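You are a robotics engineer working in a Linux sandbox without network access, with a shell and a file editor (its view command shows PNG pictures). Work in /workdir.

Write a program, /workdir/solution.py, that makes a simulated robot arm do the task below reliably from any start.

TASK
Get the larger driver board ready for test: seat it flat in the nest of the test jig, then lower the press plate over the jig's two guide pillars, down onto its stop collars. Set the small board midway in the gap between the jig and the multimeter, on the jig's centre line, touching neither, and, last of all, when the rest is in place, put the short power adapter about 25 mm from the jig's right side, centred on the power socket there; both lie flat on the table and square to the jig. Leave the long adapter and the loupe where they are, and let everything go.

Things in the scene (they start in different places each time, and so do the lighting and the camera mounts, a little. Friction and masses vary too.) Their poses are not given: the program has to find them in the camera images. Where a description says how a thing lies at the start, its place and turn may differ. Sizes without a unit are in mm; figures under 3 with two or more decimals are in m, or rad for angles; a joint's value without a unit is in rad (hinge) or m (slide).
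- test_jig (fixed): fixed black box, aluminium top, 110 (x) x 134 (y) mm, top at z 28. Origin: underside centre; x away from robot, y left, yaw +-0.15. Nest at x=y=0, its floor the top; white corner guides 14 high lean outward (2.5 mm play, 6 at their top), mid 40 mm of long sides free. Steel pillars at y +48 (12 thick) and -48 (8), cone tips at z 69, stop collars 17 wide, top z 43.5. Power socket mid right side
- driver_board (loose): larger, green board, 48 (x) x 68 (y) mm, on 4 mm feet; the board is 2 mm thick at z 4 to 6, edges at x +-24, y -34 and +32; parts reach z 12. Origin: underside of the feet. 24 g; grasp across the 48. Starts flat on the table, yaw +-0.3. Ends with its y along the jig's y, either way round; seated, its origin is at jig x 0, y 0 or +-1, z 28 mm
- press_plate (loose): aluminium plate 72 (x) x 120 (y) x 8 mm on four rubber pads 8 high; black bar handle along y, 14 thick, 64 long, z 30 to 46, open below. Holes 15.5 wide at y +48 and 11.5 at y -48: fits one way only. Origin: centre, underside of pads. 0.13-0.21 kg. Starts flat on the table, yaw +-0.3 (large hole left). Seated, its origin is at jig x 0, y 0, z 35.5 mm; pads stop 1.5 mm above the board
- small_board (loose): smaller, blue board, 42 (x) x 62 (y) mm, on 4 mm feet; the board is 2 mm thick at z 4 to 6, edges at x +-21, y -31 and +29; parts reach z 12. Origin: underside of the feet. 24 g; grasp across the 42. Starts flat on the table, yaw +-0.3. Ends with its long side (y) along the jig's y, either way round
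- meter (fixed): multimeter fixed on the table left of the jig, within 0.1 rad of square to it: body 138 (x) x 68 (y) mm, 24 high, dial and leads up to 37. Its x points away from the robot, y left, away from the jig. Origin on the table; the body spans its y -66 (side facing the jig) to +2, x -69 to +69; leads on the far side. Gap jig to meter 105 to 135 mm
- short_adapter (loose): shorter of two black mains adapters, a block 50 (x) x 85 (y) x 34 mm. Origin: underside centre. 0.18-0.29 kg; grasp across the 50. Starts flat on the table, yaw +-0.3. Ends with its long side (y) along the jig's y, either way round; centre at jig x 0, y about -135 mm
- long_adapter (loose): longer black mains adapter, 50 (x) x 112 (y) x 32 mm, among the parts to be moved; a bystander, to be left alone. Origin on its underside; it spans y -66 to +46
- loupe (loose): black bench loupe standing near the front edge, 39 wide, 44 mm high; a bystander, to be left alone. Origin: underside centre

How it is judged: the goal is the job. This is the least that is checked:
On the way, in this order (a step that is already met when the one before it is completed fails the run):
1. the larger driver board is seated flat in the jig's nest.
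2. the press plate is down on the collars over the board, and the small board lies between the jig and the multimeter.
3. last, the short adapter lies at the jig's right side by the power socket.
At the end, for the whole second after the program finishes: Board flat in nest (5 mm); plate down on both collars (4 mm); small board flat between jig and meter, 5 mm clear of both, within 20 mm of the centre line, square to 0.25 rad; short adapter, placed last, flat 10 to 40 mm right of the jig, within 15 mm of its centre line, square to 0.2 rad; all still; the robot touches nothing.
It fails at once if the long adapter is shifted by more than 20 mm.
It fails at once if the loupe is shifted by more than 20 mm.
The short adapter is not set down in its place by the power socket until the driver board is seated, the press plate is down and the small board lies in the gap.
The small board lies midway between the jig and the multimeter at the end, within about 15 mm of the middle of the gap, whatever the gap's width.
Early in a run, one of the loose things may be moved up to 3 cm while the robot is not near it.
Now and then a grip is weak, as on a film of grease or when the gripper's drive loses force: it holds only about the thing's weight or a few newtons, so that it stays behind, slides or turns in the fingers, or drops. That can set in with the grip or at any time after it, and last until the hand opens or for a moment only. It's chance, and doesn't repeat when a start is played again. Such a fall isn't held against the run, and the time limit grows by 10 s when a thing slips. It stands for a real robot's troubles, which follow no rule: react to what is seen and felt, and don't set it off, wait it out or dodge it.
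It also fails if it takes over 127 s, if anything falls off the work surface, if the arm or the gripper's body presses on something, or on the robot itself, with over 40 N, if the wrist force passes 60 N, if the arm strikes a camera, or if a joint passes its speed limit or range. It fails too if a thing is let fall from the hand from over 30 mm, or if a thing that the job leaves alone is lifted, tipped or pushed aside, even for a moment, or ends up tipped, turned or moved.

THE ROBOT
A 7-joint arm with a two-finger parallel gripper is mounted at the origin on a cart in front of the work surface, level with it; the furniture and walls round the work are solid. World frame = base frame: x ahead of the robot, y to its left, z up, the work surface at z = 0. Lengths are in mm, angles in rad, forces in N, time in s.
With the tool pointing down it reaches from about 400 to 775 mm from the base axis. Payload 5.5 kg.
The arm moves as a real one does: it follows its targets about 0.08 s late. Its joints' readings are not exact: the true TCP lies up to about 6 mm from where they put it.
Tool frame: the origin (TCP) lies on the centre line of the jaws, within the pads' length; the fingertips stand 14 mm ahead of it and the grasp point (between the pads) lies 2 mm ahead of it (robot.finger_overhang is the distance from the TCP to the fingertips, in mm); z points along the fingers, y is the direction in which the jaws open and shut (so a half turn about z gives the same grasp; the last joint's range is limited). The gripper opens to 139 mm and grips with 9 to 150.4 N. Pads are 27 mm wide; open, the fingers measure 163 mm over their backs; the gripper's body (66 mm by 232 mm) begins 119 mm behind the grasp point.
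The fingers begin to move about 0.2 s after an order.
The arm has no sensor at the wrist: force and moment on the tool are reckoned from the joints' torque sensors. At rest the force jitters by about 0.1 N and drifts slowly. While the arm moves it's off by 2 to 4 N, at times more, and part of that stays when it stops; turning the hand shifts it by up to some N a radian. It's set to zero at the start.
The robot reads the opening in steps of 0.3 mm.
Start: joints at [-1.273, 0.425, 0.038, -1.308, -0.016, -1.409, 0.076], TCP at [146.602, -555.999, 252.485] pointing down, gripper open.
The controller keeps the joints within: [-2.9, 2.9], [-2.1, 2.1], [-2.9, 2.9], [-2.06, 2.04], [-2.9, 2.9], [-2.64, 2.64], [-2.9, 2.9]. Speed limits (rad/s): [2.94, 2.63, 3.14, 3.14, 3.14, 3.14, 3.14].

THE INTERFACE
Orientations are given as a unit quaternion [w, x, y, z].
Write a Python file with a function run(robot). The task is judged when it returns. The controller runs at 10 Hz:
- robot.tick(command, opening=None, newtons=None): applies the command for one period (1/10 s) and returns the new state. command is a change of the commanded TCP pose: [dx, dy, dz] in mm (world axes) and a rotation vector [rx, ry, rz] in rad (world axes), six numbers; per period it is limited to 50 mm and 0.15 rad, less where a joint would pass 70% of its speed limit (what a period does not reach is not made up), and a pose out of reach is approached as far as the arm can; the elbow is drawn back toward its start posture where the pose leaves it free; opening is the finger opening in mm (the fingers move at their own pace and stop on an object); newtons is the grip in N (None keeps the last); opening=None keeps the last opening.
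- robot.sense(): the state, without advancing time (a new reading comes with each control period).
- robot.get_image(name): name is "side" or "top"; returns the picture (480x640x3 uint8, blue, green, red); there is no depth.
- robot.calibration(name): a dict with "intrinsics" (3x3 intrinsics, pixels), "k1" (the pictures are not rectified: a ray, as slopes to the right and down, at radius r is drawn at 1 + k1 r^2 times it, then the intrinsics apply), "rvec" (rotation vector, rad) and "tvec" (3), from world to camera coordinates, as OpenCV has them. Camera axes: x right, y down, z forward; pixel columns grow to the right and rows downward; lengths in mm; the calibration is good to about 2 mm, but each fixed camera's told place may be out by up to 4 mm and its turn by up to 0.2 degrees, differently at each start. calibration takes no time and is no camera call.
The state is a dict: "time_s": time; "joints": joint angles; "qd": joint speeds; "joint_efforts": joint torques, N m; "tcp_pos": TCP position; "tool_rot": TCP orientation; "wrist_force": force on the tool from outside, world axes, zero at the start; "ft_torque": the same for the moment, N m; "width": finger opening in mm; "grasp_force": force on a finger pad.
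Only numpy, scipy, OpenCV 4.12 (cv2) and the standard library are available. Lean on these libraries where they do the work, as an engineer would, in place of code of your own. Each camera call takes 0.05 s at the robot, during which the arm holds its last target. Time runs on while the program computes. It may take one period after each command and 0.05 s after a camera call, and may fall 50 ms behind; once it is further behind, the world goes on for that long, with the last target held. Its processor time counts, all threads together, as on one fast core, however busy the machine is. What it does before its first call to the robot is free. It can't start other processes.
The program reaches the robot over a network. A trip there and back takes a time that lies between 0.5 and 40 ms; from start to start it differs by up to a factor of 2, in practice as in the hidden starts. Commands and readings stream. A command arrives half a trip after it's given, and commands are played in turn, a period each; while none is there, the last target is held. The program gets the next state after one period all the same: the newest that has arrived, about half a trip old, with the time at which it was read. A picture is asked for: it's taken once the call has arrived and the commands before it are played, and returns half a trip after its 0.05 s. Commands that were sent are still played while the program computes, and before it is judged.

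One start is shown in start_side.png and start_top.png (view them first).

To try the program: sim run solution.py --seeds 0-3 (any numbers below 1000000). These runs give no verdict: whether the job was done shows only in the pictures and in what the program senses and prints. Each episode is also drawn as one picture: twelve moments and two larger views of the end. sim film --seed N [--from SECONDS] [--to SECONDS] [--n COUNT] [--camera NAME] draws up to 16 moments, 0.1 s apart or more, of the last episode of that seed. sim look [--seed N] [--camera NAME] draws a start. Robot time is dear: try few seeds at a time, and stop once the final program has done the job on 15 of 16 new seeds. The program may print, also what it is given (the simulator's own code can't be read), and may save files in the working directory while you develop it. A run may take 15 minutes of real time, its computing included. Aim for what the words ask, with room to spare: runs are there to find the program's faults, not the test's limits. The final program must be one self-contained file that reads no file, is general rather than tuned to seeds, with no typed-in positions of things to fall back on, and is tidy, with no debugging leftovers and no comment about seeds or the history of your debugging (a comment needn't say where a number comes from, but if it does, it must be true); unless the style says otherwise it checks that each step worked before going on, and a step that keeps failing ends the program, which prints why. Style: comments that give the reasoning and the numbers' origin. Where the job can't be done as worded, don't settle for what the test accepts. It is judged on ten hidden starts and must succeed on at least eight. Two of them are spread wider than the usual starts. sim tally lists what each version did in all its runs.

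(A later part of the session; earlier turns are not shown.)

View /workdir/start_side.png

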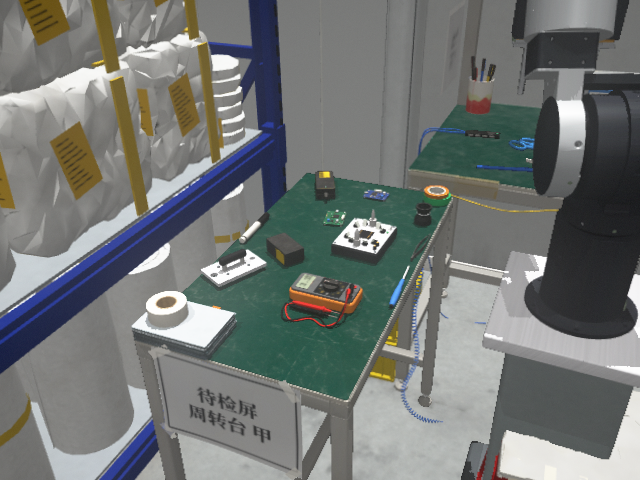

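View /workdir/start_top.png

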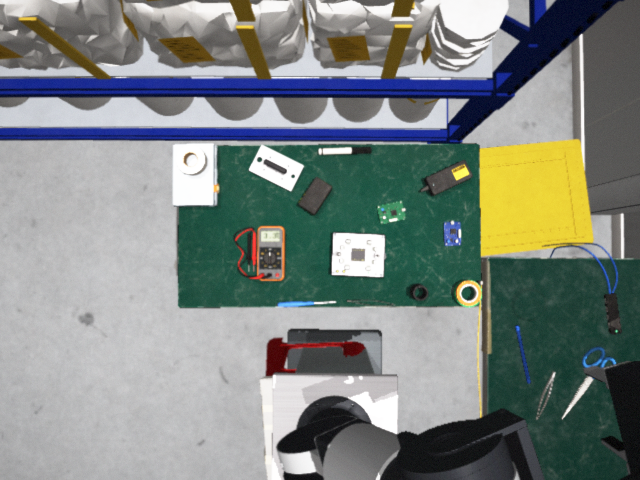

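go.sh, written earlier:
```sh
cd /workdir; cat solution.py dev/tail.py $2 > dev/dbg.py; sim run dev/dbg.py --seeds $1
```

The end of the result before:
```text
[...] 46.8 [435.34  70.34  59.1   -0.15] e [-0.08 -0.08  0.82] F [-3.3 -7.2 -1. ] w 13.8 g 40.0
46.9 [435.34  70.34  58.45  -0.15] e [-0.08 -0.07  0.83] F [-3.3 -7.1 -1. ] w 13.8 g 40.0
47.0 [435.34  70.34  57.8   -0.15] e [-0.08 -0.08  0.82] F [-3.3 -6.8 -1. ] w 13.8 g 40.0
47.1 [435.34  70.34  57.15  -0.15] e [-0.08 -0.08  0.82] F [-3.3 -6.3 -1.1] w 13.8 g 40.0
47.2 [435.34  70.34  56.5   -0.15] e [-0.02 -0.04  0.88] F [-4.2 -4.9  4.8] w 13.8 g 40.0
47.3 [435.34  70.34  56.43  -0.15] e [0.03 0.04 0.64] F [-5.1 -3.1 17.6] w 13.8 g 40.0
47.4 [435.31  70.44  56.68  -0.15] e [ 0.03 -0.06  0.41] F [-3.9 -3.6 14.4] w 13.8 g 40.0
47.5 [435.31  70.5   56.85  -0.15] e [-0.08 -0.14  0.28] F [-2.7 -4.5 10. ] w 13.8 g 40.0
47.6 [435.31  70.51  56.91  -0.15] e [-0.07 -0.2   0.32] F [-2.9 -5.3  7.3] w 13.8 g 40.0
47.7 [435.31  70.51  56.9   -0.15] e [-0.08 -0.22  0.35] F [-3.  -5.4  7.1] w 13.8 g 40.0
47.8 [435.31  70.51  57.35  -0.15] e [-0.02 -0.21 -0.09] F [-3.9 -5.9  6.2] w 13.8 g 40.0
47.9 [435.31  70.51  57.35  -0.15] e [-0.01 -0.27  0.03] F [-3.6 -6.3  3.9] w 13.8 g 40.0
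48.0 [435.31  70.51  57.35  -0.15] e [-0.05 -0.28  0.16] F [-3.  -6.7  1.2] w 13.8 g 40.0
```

```bash
cd /workdir; time sh dev/go.sh 6-9
```

```text
seed 6: ran (81.98 s, 3.74 s of it while the program computed)
  peaks (forces smoothed over 0.04 s; joint_speed as a share of its limit): {'wrist_N': 35.83, 'joint_speed': 0.52}
  printed:
      14.9 offset [4.14 1.65 0.  ] jig [445.93 116.18] dyaw -0.009
      18.0 look 
      23.0 pick driver board [634.81 -24.2    0.     4.67] room 10.0 turn 0.0 along 0.0 w 47.7 dz 3.7
      31.0 insert True [-0.12  0.17 -0.97]
      35.1 look  driver board err [ 0.61 -1.33 -0.37] yaw -0.004 tilt [0.03 0.03] mis 0.29
      39.1 pick press plate [660.42 208.02   0.     3.44] room 10.0 turn 0.0 along 0.0 w 13.8 dz 3.7
      49.6 insert True [ 0.01 -0.05 -0.65]
      53.5 look  press plate err [-0.36  0.7  -0.86] yaw 0.004 tilt [-0.01 -0.01] mis 0.35
      57.8 pick small board [ 459.25 -283.96    0.      5.65] room 10.0 turn 0.0 along 0.0 w 41.7 dz 3.2
      68.4 look  small board err [ 0.4  -4.92  0.  ] yaw 0.010 tilt [0. 0.] mis 0.15
      71.6 pick short adapter [ 567.3  -214.11    0.      0.99] room 10.0 turn 0.0 along 0.0 w 49.8 dz 3.2
      80.7 look  short adapter err [0.48 0.83 0.  ] yaw -0.011 tilt [0. 0.] mis 0.17
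    done: everything is seen in its place
    log 357006
seed 7: ran (77.82 s, 3.38 s of it while the program computed)
  peaks (forces smoothed over 0.04 s; joint_speed as a share of its limit): {'wrist_N': 28.74, 'joint_speed': 0.5}
  printed:
      14.2 offset [ 2.7  -1.71  0.  ] jig [449.69 -37.66] dyaw -0.005
      16.9 look 
      21.7 pick driver board [587.99 -86.26   0.     2.83] room 10.0 turn 0.0 along 0.0 w 47.7 dz 3.6
      28.8 insert True [-0.09 -0.1  -0.63]
      32.4 look  driver board err [ 1.3   1.13 -0.59] yaw -0.007 tilt [0.02 0.04] mis 0.24
      35.5 pick press plate [ 541.16 -214.55    0.      1.63] room 10.0 turn 0.0 along 0.0 w 13.8 dz 3.6
      45.0 insert True [ 0.25  0.16 -0.07]
      48.5 look  press plate err [-0.79  0.31 -0.99] yaw 0.000 tilt [-0.02 -0.  ] mis 0.27
      52.9 pick small board [ 582.64 -322.41    0.      1.65] room 5.0 turn 0.0 along 0.0 w 41.7 dz 4.0
      62.8 look  small board err [0.47 3.19 0.  ] yaw 0.002 tilt [0. 0.] mis 0.13
      66.8 pick short adapter [694.5  180.16   0.     0.15] room 5.5 turn 0.0 along 0.0 w 50.1 dz 4.0
      76.5 look  short adapter err [0.75 0.57 0.  ] yaw -0.016 tilt [0. 0.] mis 0.21
    done: everything is seen in its place
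    log 703556
seed 8: stopped at 49.23 s: the force at the wrist passed 60 N (49.23 s, 1.08 s of it while the program computed)
  peaks (forces smoothed over 0.04 s; joint_speed as a share of its limit): {'wrist_N': 60.61, 'joint_speed': 0.37}
  printed:
      14.4 offset [5.43 0.   0.  ] jig [452.26  13.67] dyaw -0.006
      17.3 look 
      22.5 pick driver board [632.05 104.96   0.     4.24] room 10.0 turn 0.0 along 0.0 w 47.7 dz 3.7
      29.9 insert True [-0.1  -0.15 -0.45]
      33.6 look  driver board err [ 1.16 -0.25  2.79] yaw -0.011 tilt [ 0.12 -0.01] mis 0.27
      41.5 pick driver board [451.08  13.82  30.79   3.21] room 10.0 turn 0.0 along 0.0 w 47.4 dz 3.7
      48.9 insert True [ 0.88 -0.36 -2.  ]
seed 9: ran (99.31 s, 3.42 s of it while the program computed)
  peaks (forces smoothed over 0.04 s; joint_speed as a share of its limit): {'wrist_N': 32.29, 'joint_speed': 0.42}
  printed:
      14.5 offset [-0.95 -2.4   0.  ] jig [497.05  54.05] dyaw -0.005
      17.8 look 
    moving the driver board aside to make room
      26.2 pick driver board [663.75 241.35   1.13   5.01] room 10.0 turn 1.6 along 0.0 w 65.7 dz 0.0
      33.9 look  MOVED press plate [652.1  154.34   0.     0.5    0.     0.  ] -> [655.71 150.06   0.     0.49   0.     0.  ] driver board err [-0.89  1.27  0.  ] yaw 0.000 tilt [0. 0.] mis 0.19
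      39.1 pick driver board [651.96  34.23   0.     5.01] room 4.5 turn 0.0 along -2.0 w 47.7 dz 3.7
      46.8 insert True [ 0.39 -0.15 -0.49]
      50.6 look  driver board err [-0.51 -0.24 -0.41] yaw 0.003 tilt [0.06 0.12] mis 0.25
    driver board: the fingers shut to 34 mm instead of 48; looking again
      61.5 look 
      68.6 pick driver board [495.83  53.46  27.87   0.1 ] room -3.5 turn 0.0 along 3.0 w 47.4 dz 3.7
      75.8 insert True [ 0.23 -0.23  0.1 ]
      79.6 look 
      86.6 pick driver board [496.3   53.34  27.68   0.09] room -4.0 turn 0.0 along 3.0 w 47.4 dz 3.7
      94.1 insert True [ 0.14 -0.32 -0.07]
      98.0 look 
    stopped: the driver board is not in its place after 5 attempts
    log 233215
seed 6 drawn, picture: /workdir/pics/film_22_6.png
seed 7 drawn, picture: /workdir/pics/film_22_7.png
seed 8 drawn, picture: /workdir/pics/film_22_8.png
seed 9 drawn, picture: /workdir/pics/film_22_9.png
4 run

real	1m35.953s
user	0m0.039s
sys	0m0.000s
```

```bash
cd /workdir; sim film --seed 8 --from 47.6 --to 49.3 --n 8; cat > dev/ov.py <<'E'
import sys; sys.path.insert(0,'.')
from solution import *
import pickle
rows=[]
for k,i,n in [(233215,2,DRIVER),(205388,1,DRIVER),(205388,2,PLATE),(357006,2,PLATE)]:
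    L,P,cal=pickle.load(open(f'data/run_{k}.pkl','rb'))
    top,side=Camera(cal['top']),Camera(cal['side'])
    side.picture=P[0][1].astype(np.float32); J=P[0][2][JIG]
    side.centre[:2]+=(J-fit([side],JIG,J,{})[1])[:2]
    top.picture,side.picture=[x.astype(np.float32) for x in P[i][:2]];poses=P[i][2];row=[]
    for c in (top,side):
        p=Patch(c,JIG,J,{}); lo=p.low;hi=lo+p.size
        q=Patch(c,JIG,J,{m:poses[m] for m in poses if m!=n}); cv=q.backdrop.copy();paint(cv,n,poses[n],q.to_pixels)
        for im in (c.picture[lo[1]:hi[1],lo[0]:hi[0]],cv):
            row.append(cv2.resize(np.clip(im,0,255).astype(np.uint8),(480,440),interpolation=cv2.INTER_CUBIC))
    rows.append(np.hstack(row))
cv2.imwrite('/tmp/a.png',np.vstack(rows))
E
python3 dev/ov.py
```

View /tmp/a.png

```text
picture: /workdir/pics/part_1_8.png
```

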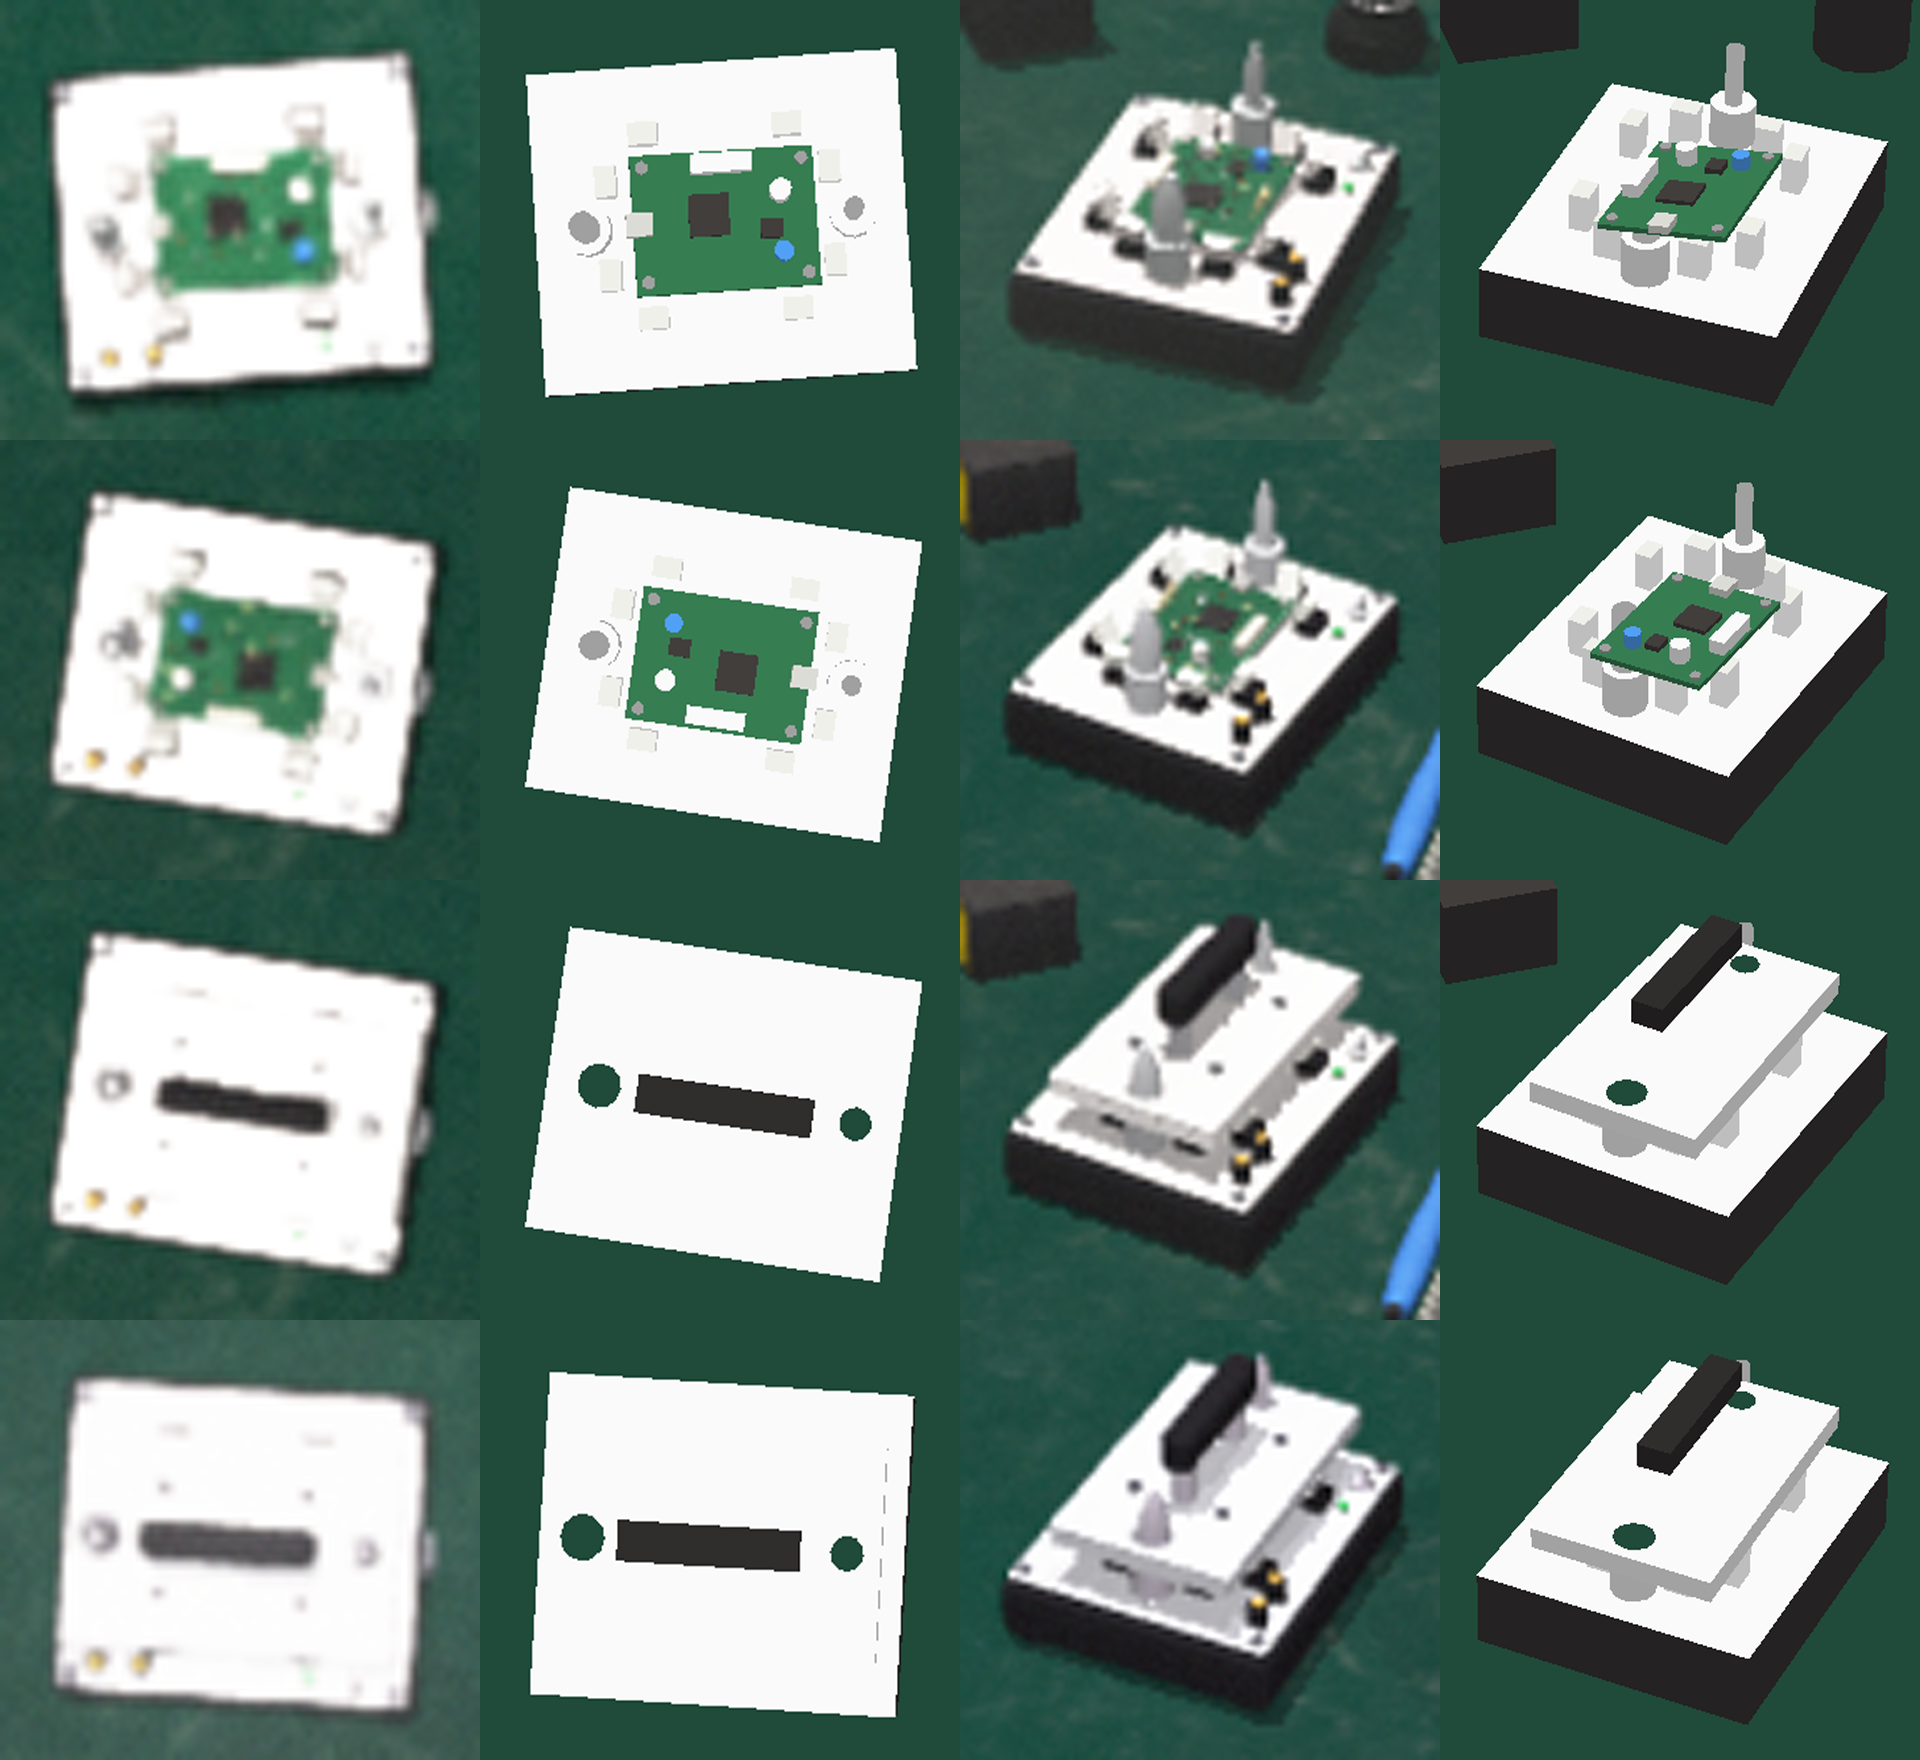

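View /workdir/pics/part_1_8.png

```bash
cd /workdir; python3 dev/show.py 233215 53 58 66.5 69 75 76.5 24 27.5| cut -c1-130
```

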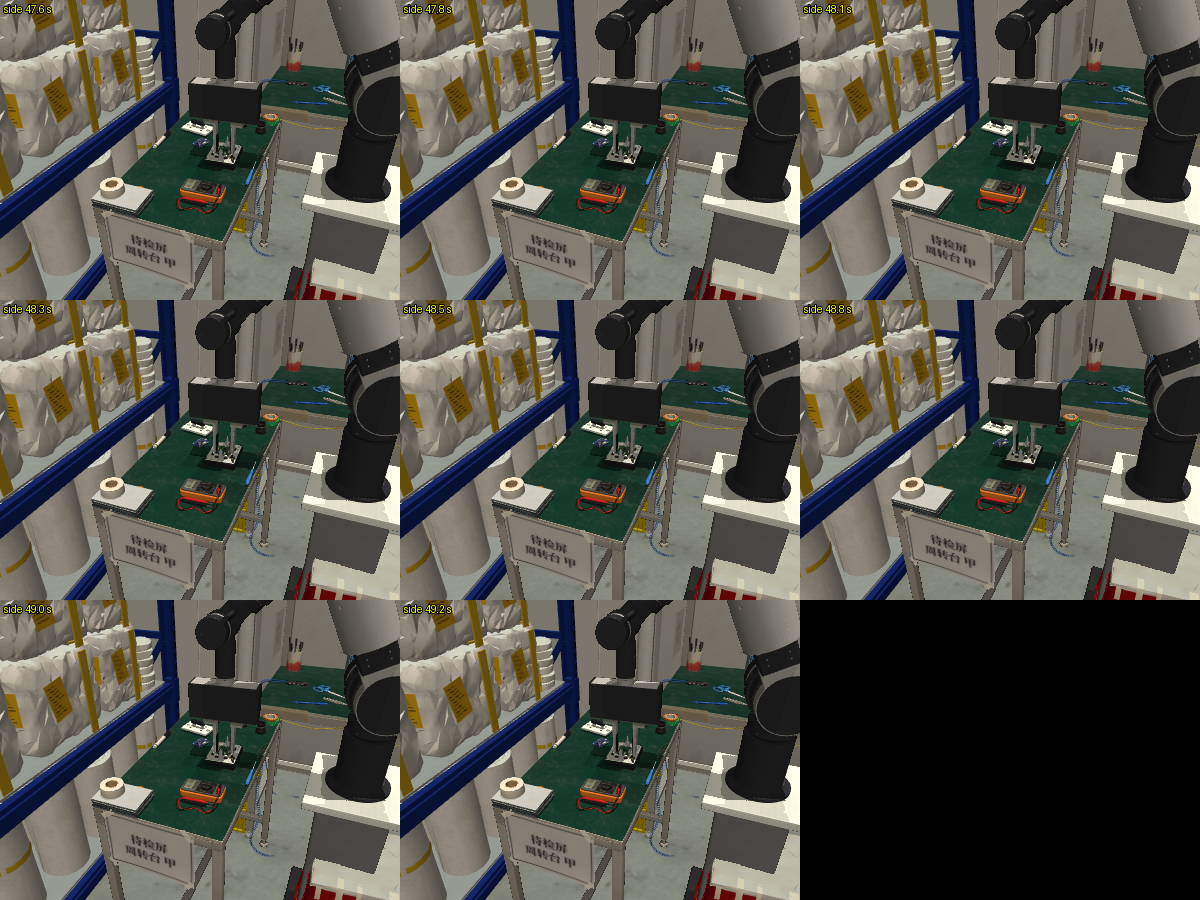

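```text
53.0 [492.76  56.36  64.11   0.08] e [-0.45 -0.25  7.32] F [-3.5  0.3 -0.5] w 60.6 g 0.0
53.1 [492.76  56.36  57.1    0.08] e [-0.79 -0.18  5.06] F [-2.8 -0.1 -0.3] w 60.6 g 0.0
53.2 [492.76  56.36  53.59   0.08] e [-0.83 -0.13  2.26] F [-3.1  0.4 -1.9] w 60.6 g 0.0
53.3 [492.76  56.36  52.42   0.08] e [-0.58 -0.11  0.68] F [-2.8 -0.  -2.3] w 60.6 g 0.0
53.4 [492.76  56.36  52.42   0.08] e [-0.28 -0.11  0.27] F [-2.8  0.1 -1.8] w 60.6 g 0.0
53.5 [492.76  56.36  51.77   0.08] e [-0.53 -0.15  0.99] F [-2.8  0.2 -1.5] w 60.6 g 0.0
53.6 [492.76  56.36  51.12   0.08] e [-0.47 -0.14  1.2 ] F [-3.   0.1 -1.6] w 60.6 g 0.0
53.7 [492.76  56.36  50.47   0.08] e [-0.37 -0.12  1.03] F [-2.8 -0.3 -1.3] w 60.6 g 0.0
53.8 [492.76  56.36  49.82   0.08] e [-0.32 -0.1   0.84] F [-2.7 -0.  -1.4] w 60.6 g 0.0
53.9 [492.76  56.36  49.17   0.08] e [-0.27 -0.09  0.79] F [-2.8  0.2 -1.2] w 60.6 g 0.0
54.0 [492.76  56.36  48.52   0.08] e [-0.19 -0.09  0.83] F [-3.   0.2 -0.8] w 60.6 g 0.0
54.1 [492.76  56.36  47.87   0.08] e [-0.14 -0.07  0.87] F [-2.9  0.3 -0.4] w 60.6 g 0.0
54.2 [492.76  56.36  47.22   0.08] e [-0.12 -0.07  0.87] F [-3.6  0.3  0.2] w 60.6 g 0.0
54.3 [492.76  56.36  46.57   0.08] e [-0.11 -0.06  0.87] F [-3.8  0.4  0.2] w 60.6 g 0.0
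54.4 [492.76  56.36  45.92   0.08] e [-0.1  -0.07  0.87] F [-3.5  0.7  0.1] w 60.6 g 0.0
54.5 [492.76  56.36  45.27   0.08] e [-0.09 -0.07  0.87] F [-3.3  0.7  0.2] w 60.6 g 0.0
54.6 [492.76  56.36  44.62   0.08] e [-0.1  -0.06  0.87] F [-3.5  1.   0.3] w 60.6 g 0.0
54.7 [492.76  56.36  43.97   0.08] e [-0.06 -0.06  0.88] F [-2.9  0.4  0.3] w 60.6 g 0.0
54.8 [492.76  56.36  43.32   0.08] e [-0.02 -0.06  0.9 ] F [-3.2  0.5  0.2] w 60.6 g 0.0
54.9 [492.76  56.36  42.67   0.08] e [ 0.02 -0.06  0.91] F [-3.1  0.4  0.3] w 60.6 g 0.0
55.0 [492.76  56.36  42.02   0.08] e [ 0.09 -0.05  0.94] F [-3.1  0.5  0.1] w 60.6 g 0.0
55.1 [492.76  56.36  41.37   0.08] e [ 0.16 -0.04  0.97] F [-3. -0. -0.] w 60.6 g 0.0
55.2 [492.76  56.36  40.72   0.08] e [ 0.24 -0.02  1.  ] F [-3.2  0.3 -0.1] w 60.6 g 0.0
55.3 [492.76  56.36  40.07   0.08] e [ 0.34 -0.02  1.03] F [-2.8  0.  -0.1] w 60.6 g 0.0
55.4 [492.76  56.36  39.42   0.08] e [ 0.45 -0.    1.07] F [-2.4  0.1 -0.1] w 60.6 g 0.0
55.5 [492.76  56.36  38.77   0.08] e [ 0.35 -0.02  1.03] F [-2.3  0.6  0.1] w 60.6 g 0.0
55.6 [492.76  56.36  38.12   0.08] e [ 0.14 -0.04  0.95] F [-2.6  0.3  0.2] w 60.6 g 0.0
55.7 [492.76  56.36  37.47   0.08] e [ 0.05 -0.05  0.92] F [-2.3  0.6  0.6] w 60.6 g 0.0
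55.8 [492.76  56.36  36.82   0.08] e [-0.01 -0.06  0.9 ] F [-2.3  0.9  0.2] w 60.6 g 0.0
55.9 [492.76  56.36  36.17   0.08] e [-0.05 -0.06  0.89] F [-2.3  0.   0.4] w 60.6 g 0.0
56.0 [492.76  56.36  35.52   0.08] e [-0.07 -0.07  0.88] F [-2.6  0.5  0.4] w 60.6 g 0.0
56.1 [492.76  56.36  34.87   0.08] e [-0.07 -0.07  0.88] F [-2.4  0.5  0.3] w 60.6 g 0.0
56.2 [492.76  56.36  34.22   0.08] e [-0.08 -0.07  0.88] F [-2.4  0.6  0.1] w 60.6 g 0.0
56.3 [492.76  56.36  33.57   0.08] e [-0.09 -0.06  0.87] F [-2.6 -0.   0.2] w 60.6 g 0.0
56.4 [492.76  56.36  32.92   0.08] e [-0.1  -0.07  0.87] F [-2.4  0.3 -0.2] w 60.6 g 0.0
56.5 [492.76  56.36  32.27   0.08] e [-0.09 -0.07  0.87] F [-2.7  0.2 -0.6] w 60.6 g 0.0
56.6 [492.76  56.36  31.62   0.08] e [-0.06 -0.08  0.97] F [-3.8  0.6  8.1] w 60.6 g 4.2
56.7 [492.76  56.36  31.62   0.08] e [-0.07 -0.09  0.8 ] F [-4.6  1.4 17.8] w 60.6 g 9.2
56.8 [492.76  56.36  31.86   0.08] e [-0.08 -0.09  0.58] F [-3.6  1.3 15.6] w 60.6 g 8.1
56.9 [492.76  56.36  32.55   0.08] e [-0.1  -0.09 -0.06] F [-3.   1.  12.5] w 60.6 g 6.6
57.0 [492.76  56.36  33.75   0.08] e [-0.08 -0.08 -1.15] F [-3.4  0.9  7.2] w 60.6 g 4.1
57.1 [492.76  56.36  33.75   0.08] e [-0.17 -0.08 -0.91] F [-2.   0.5  1.1] w 60.6 g 0.8
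57.2 [492.76  56.36  33.75   0.08] e [-0.54 -0.13 -0.72] F [-2.6  0.1 -0.3] w 60.6 g 0.1
57.3 [492.76  56.36  33.75   0.08] e [-0.68 -0.16 -0.53] F [-2.5 -0.1 -0.4] w 54.0 g 0.0
57.4 [492.76  56.36  33.75   0.08] e [-0.19 -0.1  -0.29] F [0.3 0.  1. ] w 46.5 g 17.4
57.5 [492.76  56.36  33.75   0.08] e [2.83 0.19 0.44] F [14.3  1.5  5.2] w 40.2 g 15.3
57.6 [492.76  56.36  33.75   0.08] e [5.44 0.45 1.26] F [10.6  1.8  4.3] w 34.5 g 15.1
57.7 [492.76  56.36  33.75   0.08] e [5.41 0.44 1.32] F [11.5  2.1  4.2] w 34.5 g 15.2
57.8 [492.76  56.36  33.75   0.08] e [5.38 0.44 1.35] F [12.7  2.1  3.8] w 34.5 g 15.2
57.9 [492.76  56.36  33.75   0.08] e [5.42 0.44 1.4 ] F [13.4  2.3  3. ] w 34.5 g 15.1
58.0 [492.76  56.36  33.75   0.08] e [1.55 0.17 1.2 ] F [-2.2  1.1 -0.7] w 50.1 g 0.0

66.5 [491.96  55.94  38.4    0.1 ] e [ 0.29 -0.02  1.01] F [-2.7  0.1  0.5] w 60.6 g 0.0
66.6 [491.96  55.94  37.75   0.1 ] e [ 0.39 -0.02  1.05] F [-2.7 -0.1  0.1] w 60.6 g 0.0
66.7 [491.96  55.94  37.1    0.1 ] e [ 0.46 -0.01  1.07] F [-2.6  0.2 -0.2] w 60.6 g 0.0
66.8 [491.96  55.94  36.45   0.1 ] e [ 0.25 -0.03  1.  ] F [-2.6 -0.6 -0.5] w 60.6 g 0.0
66.9 [491.96  55.94  35.8    0.1 ] e [ 0.1  -0.05  0.94] F [-2.5 -0.8 -0.2] w 60.6 g 0.0
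67.0 [491.96  55.94  35.15   0.1 ] e [ 0.02 -0.05  0.91] F [-3.1  0.1 -0.3] w 60.6 g 0.0
67.1 [491.96  55.94  34.5    0.1 ] e [-0.03 -0.06  0.89] F [-3.4 -0.1 -0.6] w 60.6 g 0.0
67.2 [491.96  55.94  33.85   0.1 ] e [-0.05 -0.07  0.88] F [-3.   0.1 -0.4] w 60.6 g 0.0
67.3 [491.96  55.94  33.2    0.1 ] e [-0.07 -0.06  0.88] F [-3.   0.2  0. ] w 60.6 g 0.0
67.4 [491.96  55.94  32.55   0.1 ] e [-0.08 -0.07  0.88] F [-2.5  0.4  0. ] w 60.6 g 0.0
67.5 [491.96  55.94  31.9    0.1 ] e [-0.09 -0.07  0.87] F [-2.6  0.1 -0.5] w 60.6 g 0.0
67.6 [491.96  55.94  31.25   0.1 ] e [-0.06 -0.07  0.93] F [-3.3  0.7  5.4] w 60.6 g 3.1
67.7 [491.96  55.94  31.14   0.1 ] e [-0.06 -0.09  0.82] F [-4.2  1.5 17.5] w 60.6 g 9.0
67.8 [491.96  55.94  31.33   0.1 ] e [-0.08 -0.09  0.64] F [-3.5  1.5 15.5] w 60.6 g 8.0
67.9 [491.96  55.94  31.48   0.1 ] e [-0.1  -0.09  0.53] F [-2.   1.5 13.4] w 60.6 g 7.0
68.0 [491.96  55.94  32.1    0.1 ] e [-0.09 -0.09 -0.04] F [-2.9  1.4  9.6] w 60.6 g 5.1
68.1 [491.96  55.94  33.3    0.1 ] e [-0.09 -0.08 -1.12] F [-2.7  1.2  4.5] w 60.6 g 2.8
68.2 [491.96  55.94  33.3    0.1 ] e [-0.28 -0.1  -0.81] F [-1.9  1.  -0.6] w 60.6 g 0.2
68.3 [491.96  55.94  33.3    0.1 ] e [-0.66 -0.15 -0.6 ] F [-2.3  0.7 -1.1] w 60.6 g 0.0
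68.4 [491.96  55.94  33.3    0.1 ] e [-0.48 -0.14 -0.37] F [-1.6  0.8 -1.5] w 54.0 g 0.4
68.5 [491.96  55.94  33.3    0.1 ] e [-0.23 -0.11 -0.16] F [-1.8  0.5 -1.7] w 47.4 g 15.0
68.6 [491.96  55.94  33.3    0.1 ] e [-0.26 -0.11 -0.04] F [-2.   0.4 -1.7] w 47.4 g 15.0
68.7 [491.96  55.94  34.5    0.1 ] e [-0.37 -0.1  -1.  ] F [-1.9  0.2 -2.3] w 47.4 g 15.0
68.8 [491.96  55.94  38.09   0.1 ] e [-0.71 -0.11 -3.12] F [-2.3 -0.2 -2.8] w 47.4 g 15.0
68.9 [491.96  55.94  45.28   0.1 ] e [-0.87 -0.07 -6.07] F [-1.7  0.1 -3.7] w 47.4 g 15.0

75.0 [496.81  57.04  28.8    0.08] e [ 0.25 -0.27  0.77] F [-4.  -1.2  7.5] w 47.7 g 15.0
75.1 [496.81  57.04  28.74   0.08] e [ 0.25 -0.27  0.77] F [-4.1 -1.1  8.4] w 47.7 g 15.0
75.2 [496.81  57.04  28.71   0.08] e [ 0.27 -0.24  0.73] F [-3.8 -1.1  7.1] w 47.7 g 15.0
75.3 [496.81  57.04  28.64   0.08] e [ 0.26 -0.25  0.76] F [-3.7 -1.   8.3] w 47.7 g 15.0
75.4 [496.81  57.04  28.6    0.08] e [ 0.27 -0.23  0.76] F [-3.7 -0.9  8.8] w 47.7 g 15.0
75.5 [496.81  57.04  28.57   0.08] e [ 0.26 -0.2   0.76] F [-3.8 -0.7  9.8] w 47.7 g 15.0
75.6 [496.81  57.04  28.57   0.08] e [ 0.26 -0.21  0.75] F [-3.7 -0.7 10.2] w 47.7 g 15.0
75.7 [496.81  57.04  28.58   0.08] e [ 0.26 -0.2   0.72] F [-3.5 -0.5  9.6] w 47.7 g 15.0
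75.8 [496.81  57.04  29.4    0.08] e [ 0.25 -0.21 -0.1 ] F [-2.9 -0.4  9.3] w 47.7 g 15.0
75.9 [496.81  57.04  29.4    0.08] e [ 0.23 -0.21 -0.09] F [-2.4 -0.4  8.4] w 47.7 g 15.0
76.0 [496.81  57.04  29.4    0.08] e [ 0.22 -0.2  -0.08] F [-2.1 -0.5  8. ] w 47.7 g 15.0
76.1 [496.81  57.04  29.4    0.08] e [ 0.11 -0.04 -0.14] F [-2.7 -0.6 -0.8] w 55.8 g 0.0
76.2 [496.81  57.04  30.66   0.08] e [-0.52 -0.08 -1.38] F [-2.9 -0.6 -1.7] w 57.6 g 0.0
76.3 [496.81  57.04  34.44   0.08] e [-1.4  -0.24 -4.24] F [-2.9  0.4 -1.9] w 57.6 g 0.0
76.4 [496.81  57.04  42.     0.08] e [-1.54  0.01 -7.42] F [-2.5 -0.9 -3.3] w 57.6 g 0.0

24.0 [663.76 241.27  11.13   0.3 ] e [0.38 0.09 1.15] F [-3.9  0.1 -0. ] w 87.9 g 0.0
24.1 [663.76 241.27  10.48   0.3 ] e [0.21 0.03 1.05] F [-3.9 -0.3 -0.5] w 87.9 g 0.0
24.2 [663.76 241.27   9.83   0.3 ] e [ 0.06 -0.01  0.96] F [-3.7  0.  -0.5] w 87.9 g 0.0
24.3 [663.76 241.27   9.18   0.3 ] e [-0.   -0.04  0.93] F [-3.3  0.1 -0.4] w 87.9 g 0.0
24.4 [663.76 241.27   8.53   0.3 ] e [-0.04 -0.05  0.9 ] F [-3.   0.5 -0.2] w 87.9 g 0.0
24.5 [663.76 241.27   7.88   0.3 ] e [-0.06 -0.05  0.89] F [-3.   0.1 -0. ] w 87.9 g 0.0
24.6 [663.76 241.27   7.23   0.3 ] e [-0.08 -0.06  0.88] F [-2.8 -0.2  0.1] w 87.9 g 0.0
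24.7 [663.76 241.27   6.58   0.3 ] e [-0.08 -0.07  0.88] F [-2.5  0.2  0.4] w 87.9 g 0.0
24.8 [663.76 241.27   5.93   0.3 ] e [-0.09 -0.06  0.87] F [-3.2  0.1  0.6] w 87.9 g 0.0
24.9 [663.76 241.27   5.28   0.3 ] e [-0.09 -0.07  0.87] F [-3.8  0.4  0.4] w 87.9 g 0.0
25.0 [663.76 241.27   4.63   0.3 ] e [-0.09 -0.07  0.87] F [-3.9  0.3 -0.1] w 87.9 g 0.0
25.1 [663.76 241.27   3.98   0.3 ] e [-0.1  -0.07  0.88] F [-4.1  0.8  0.2] w 87.9 g 0.0
25.2 [663.76 241.27   3.33   0.3 ] e [-0.08 -0.07  1.04] F [-5.7  1.1 13.2] w 87.9 g 6.4
25.3 [663.76 241.27   3.45   0.3 ] e [-0.09 -0.08  0.89] F [-6.3  1.  14.9] w 87.9 g 7.2
25.4 [663.76 241.27   3.62   0.3 ] e [-0.1  -0.07  0.74] F [-5.2  1.1 13.5] w 87.9 g 6.5
25.5 [663.76 241.27   4.46   0.3 ] e [-0.11 -0.06 -0.08] F [-4.   1.2 11.2] w 87.9 g 5.5
25.6 [663.76 241.27   5.66   0.3 ] e [-0.09 -0.06 -1.23] F [-4.9  0.5  6.4] w 87.9 g 3.1
25.7 [663.76 241.27   5.66   0.3 ] e [-0.34 -0.1  -1.1 ] F [-3.6  0.5  0.2] w 87.9 g 0.1
25.8 [663.76 241.27   5.66   0.3 ] e [-0.65 -0.17 -0.95] F [-4.1  0.2 -0.2] w 87.9 g 0.0
25.9 [663.76 241.27   5.66   0.3 ] e [-0.53 -0.15 -0.7 ] F [-4.2  0.1 -0.6] w 81.3 g 0.0
26.0 [663.76 241.27   5.66   0.3 ] e [-0.45 -0.15 -0.53] F [-4.3  0.2 -0.6] w 73.5 g 0.0
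26.1 [663.76 241.27   5.66   0.3 ] e [-0.39 -0.14 -0.4 ] F [-4.3  0.3 -1. ] w 65.7 g 15.0
26.2 [663.76 241.27   5.66   0.3 ] e [-0.33 -0.12 -0.17] F [-4.4  0.5 -1.1] w 65.7 g 15.0
26.3 [663.76 241.27   6.96   0.3 ] e [-0.3  -0.11 -1.01] F [-4.3  0.5 -1.3] w 65.7 g 15.0
26.4 [663.76 241.27  10.86   0.3 ] e [-0.5  -0.18 -3.27] F [-3.4  1.  -3. ] w 65.7 g 15.0
26.5 [663.76 241.27  18.67   0.3 ] e [-0.69 -0.43 -6.62] F [-3.6  0.3 -4.8] w 65.7 g 15.0
26.6 [663.76 241.27  29.08   0.3 ] e [-0.46 -0.81 -8.47] F [-4.   0.  -3.5] w 65.7 g 15.0
26.7 [663.76 241.27  40.78   0.3 ] e [-0.07 -0.3  -8.66] F [-3.7  0.2 -4.4] w 65.7 g 15.0
26.8 [663.76 241.27  51.19   0.3 ] e [ 0.18  0.62 -6.86] F [-3.8  0.8 -1.8] w 65.7 g 15.0
26.9 [663.76 241.27  59.     0.3 ] e [ 0.46  0.76 -4.32] F [-5.   0.4 -1.4] w 65.7 g 15.0
27.0 [663.76 241.27  62.9    0.3 ] e [ 0.5   0.5  -1.41] F [-4.5  0.3 -0.3] w 65.7 g 15.0
27.1 [663.76 241.27  64.2    0.3 ] e [0.27 0.19 0.08] F [-3.9  0.7 -0.4] w 65.7 g 15.0
27.2 [661.47 239.86  64.2    0.3 ] e [1.86 1.35 0.24] F [-3.   0.8 -0.3] w 65.7 g 15.0
27.3 [654.78 235.63  64.2    0.3 ] e [ 4.57  4.05 -1.19] F [-1.9  1.9 -0.9] w 65.7 g 15.0
27.4 [642.28 227.1   64.2    0.3 ] e [ 9.09  6.49 -2.19] F [ 0.6  3.  -2.3] w 65.7 g 15.0
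```

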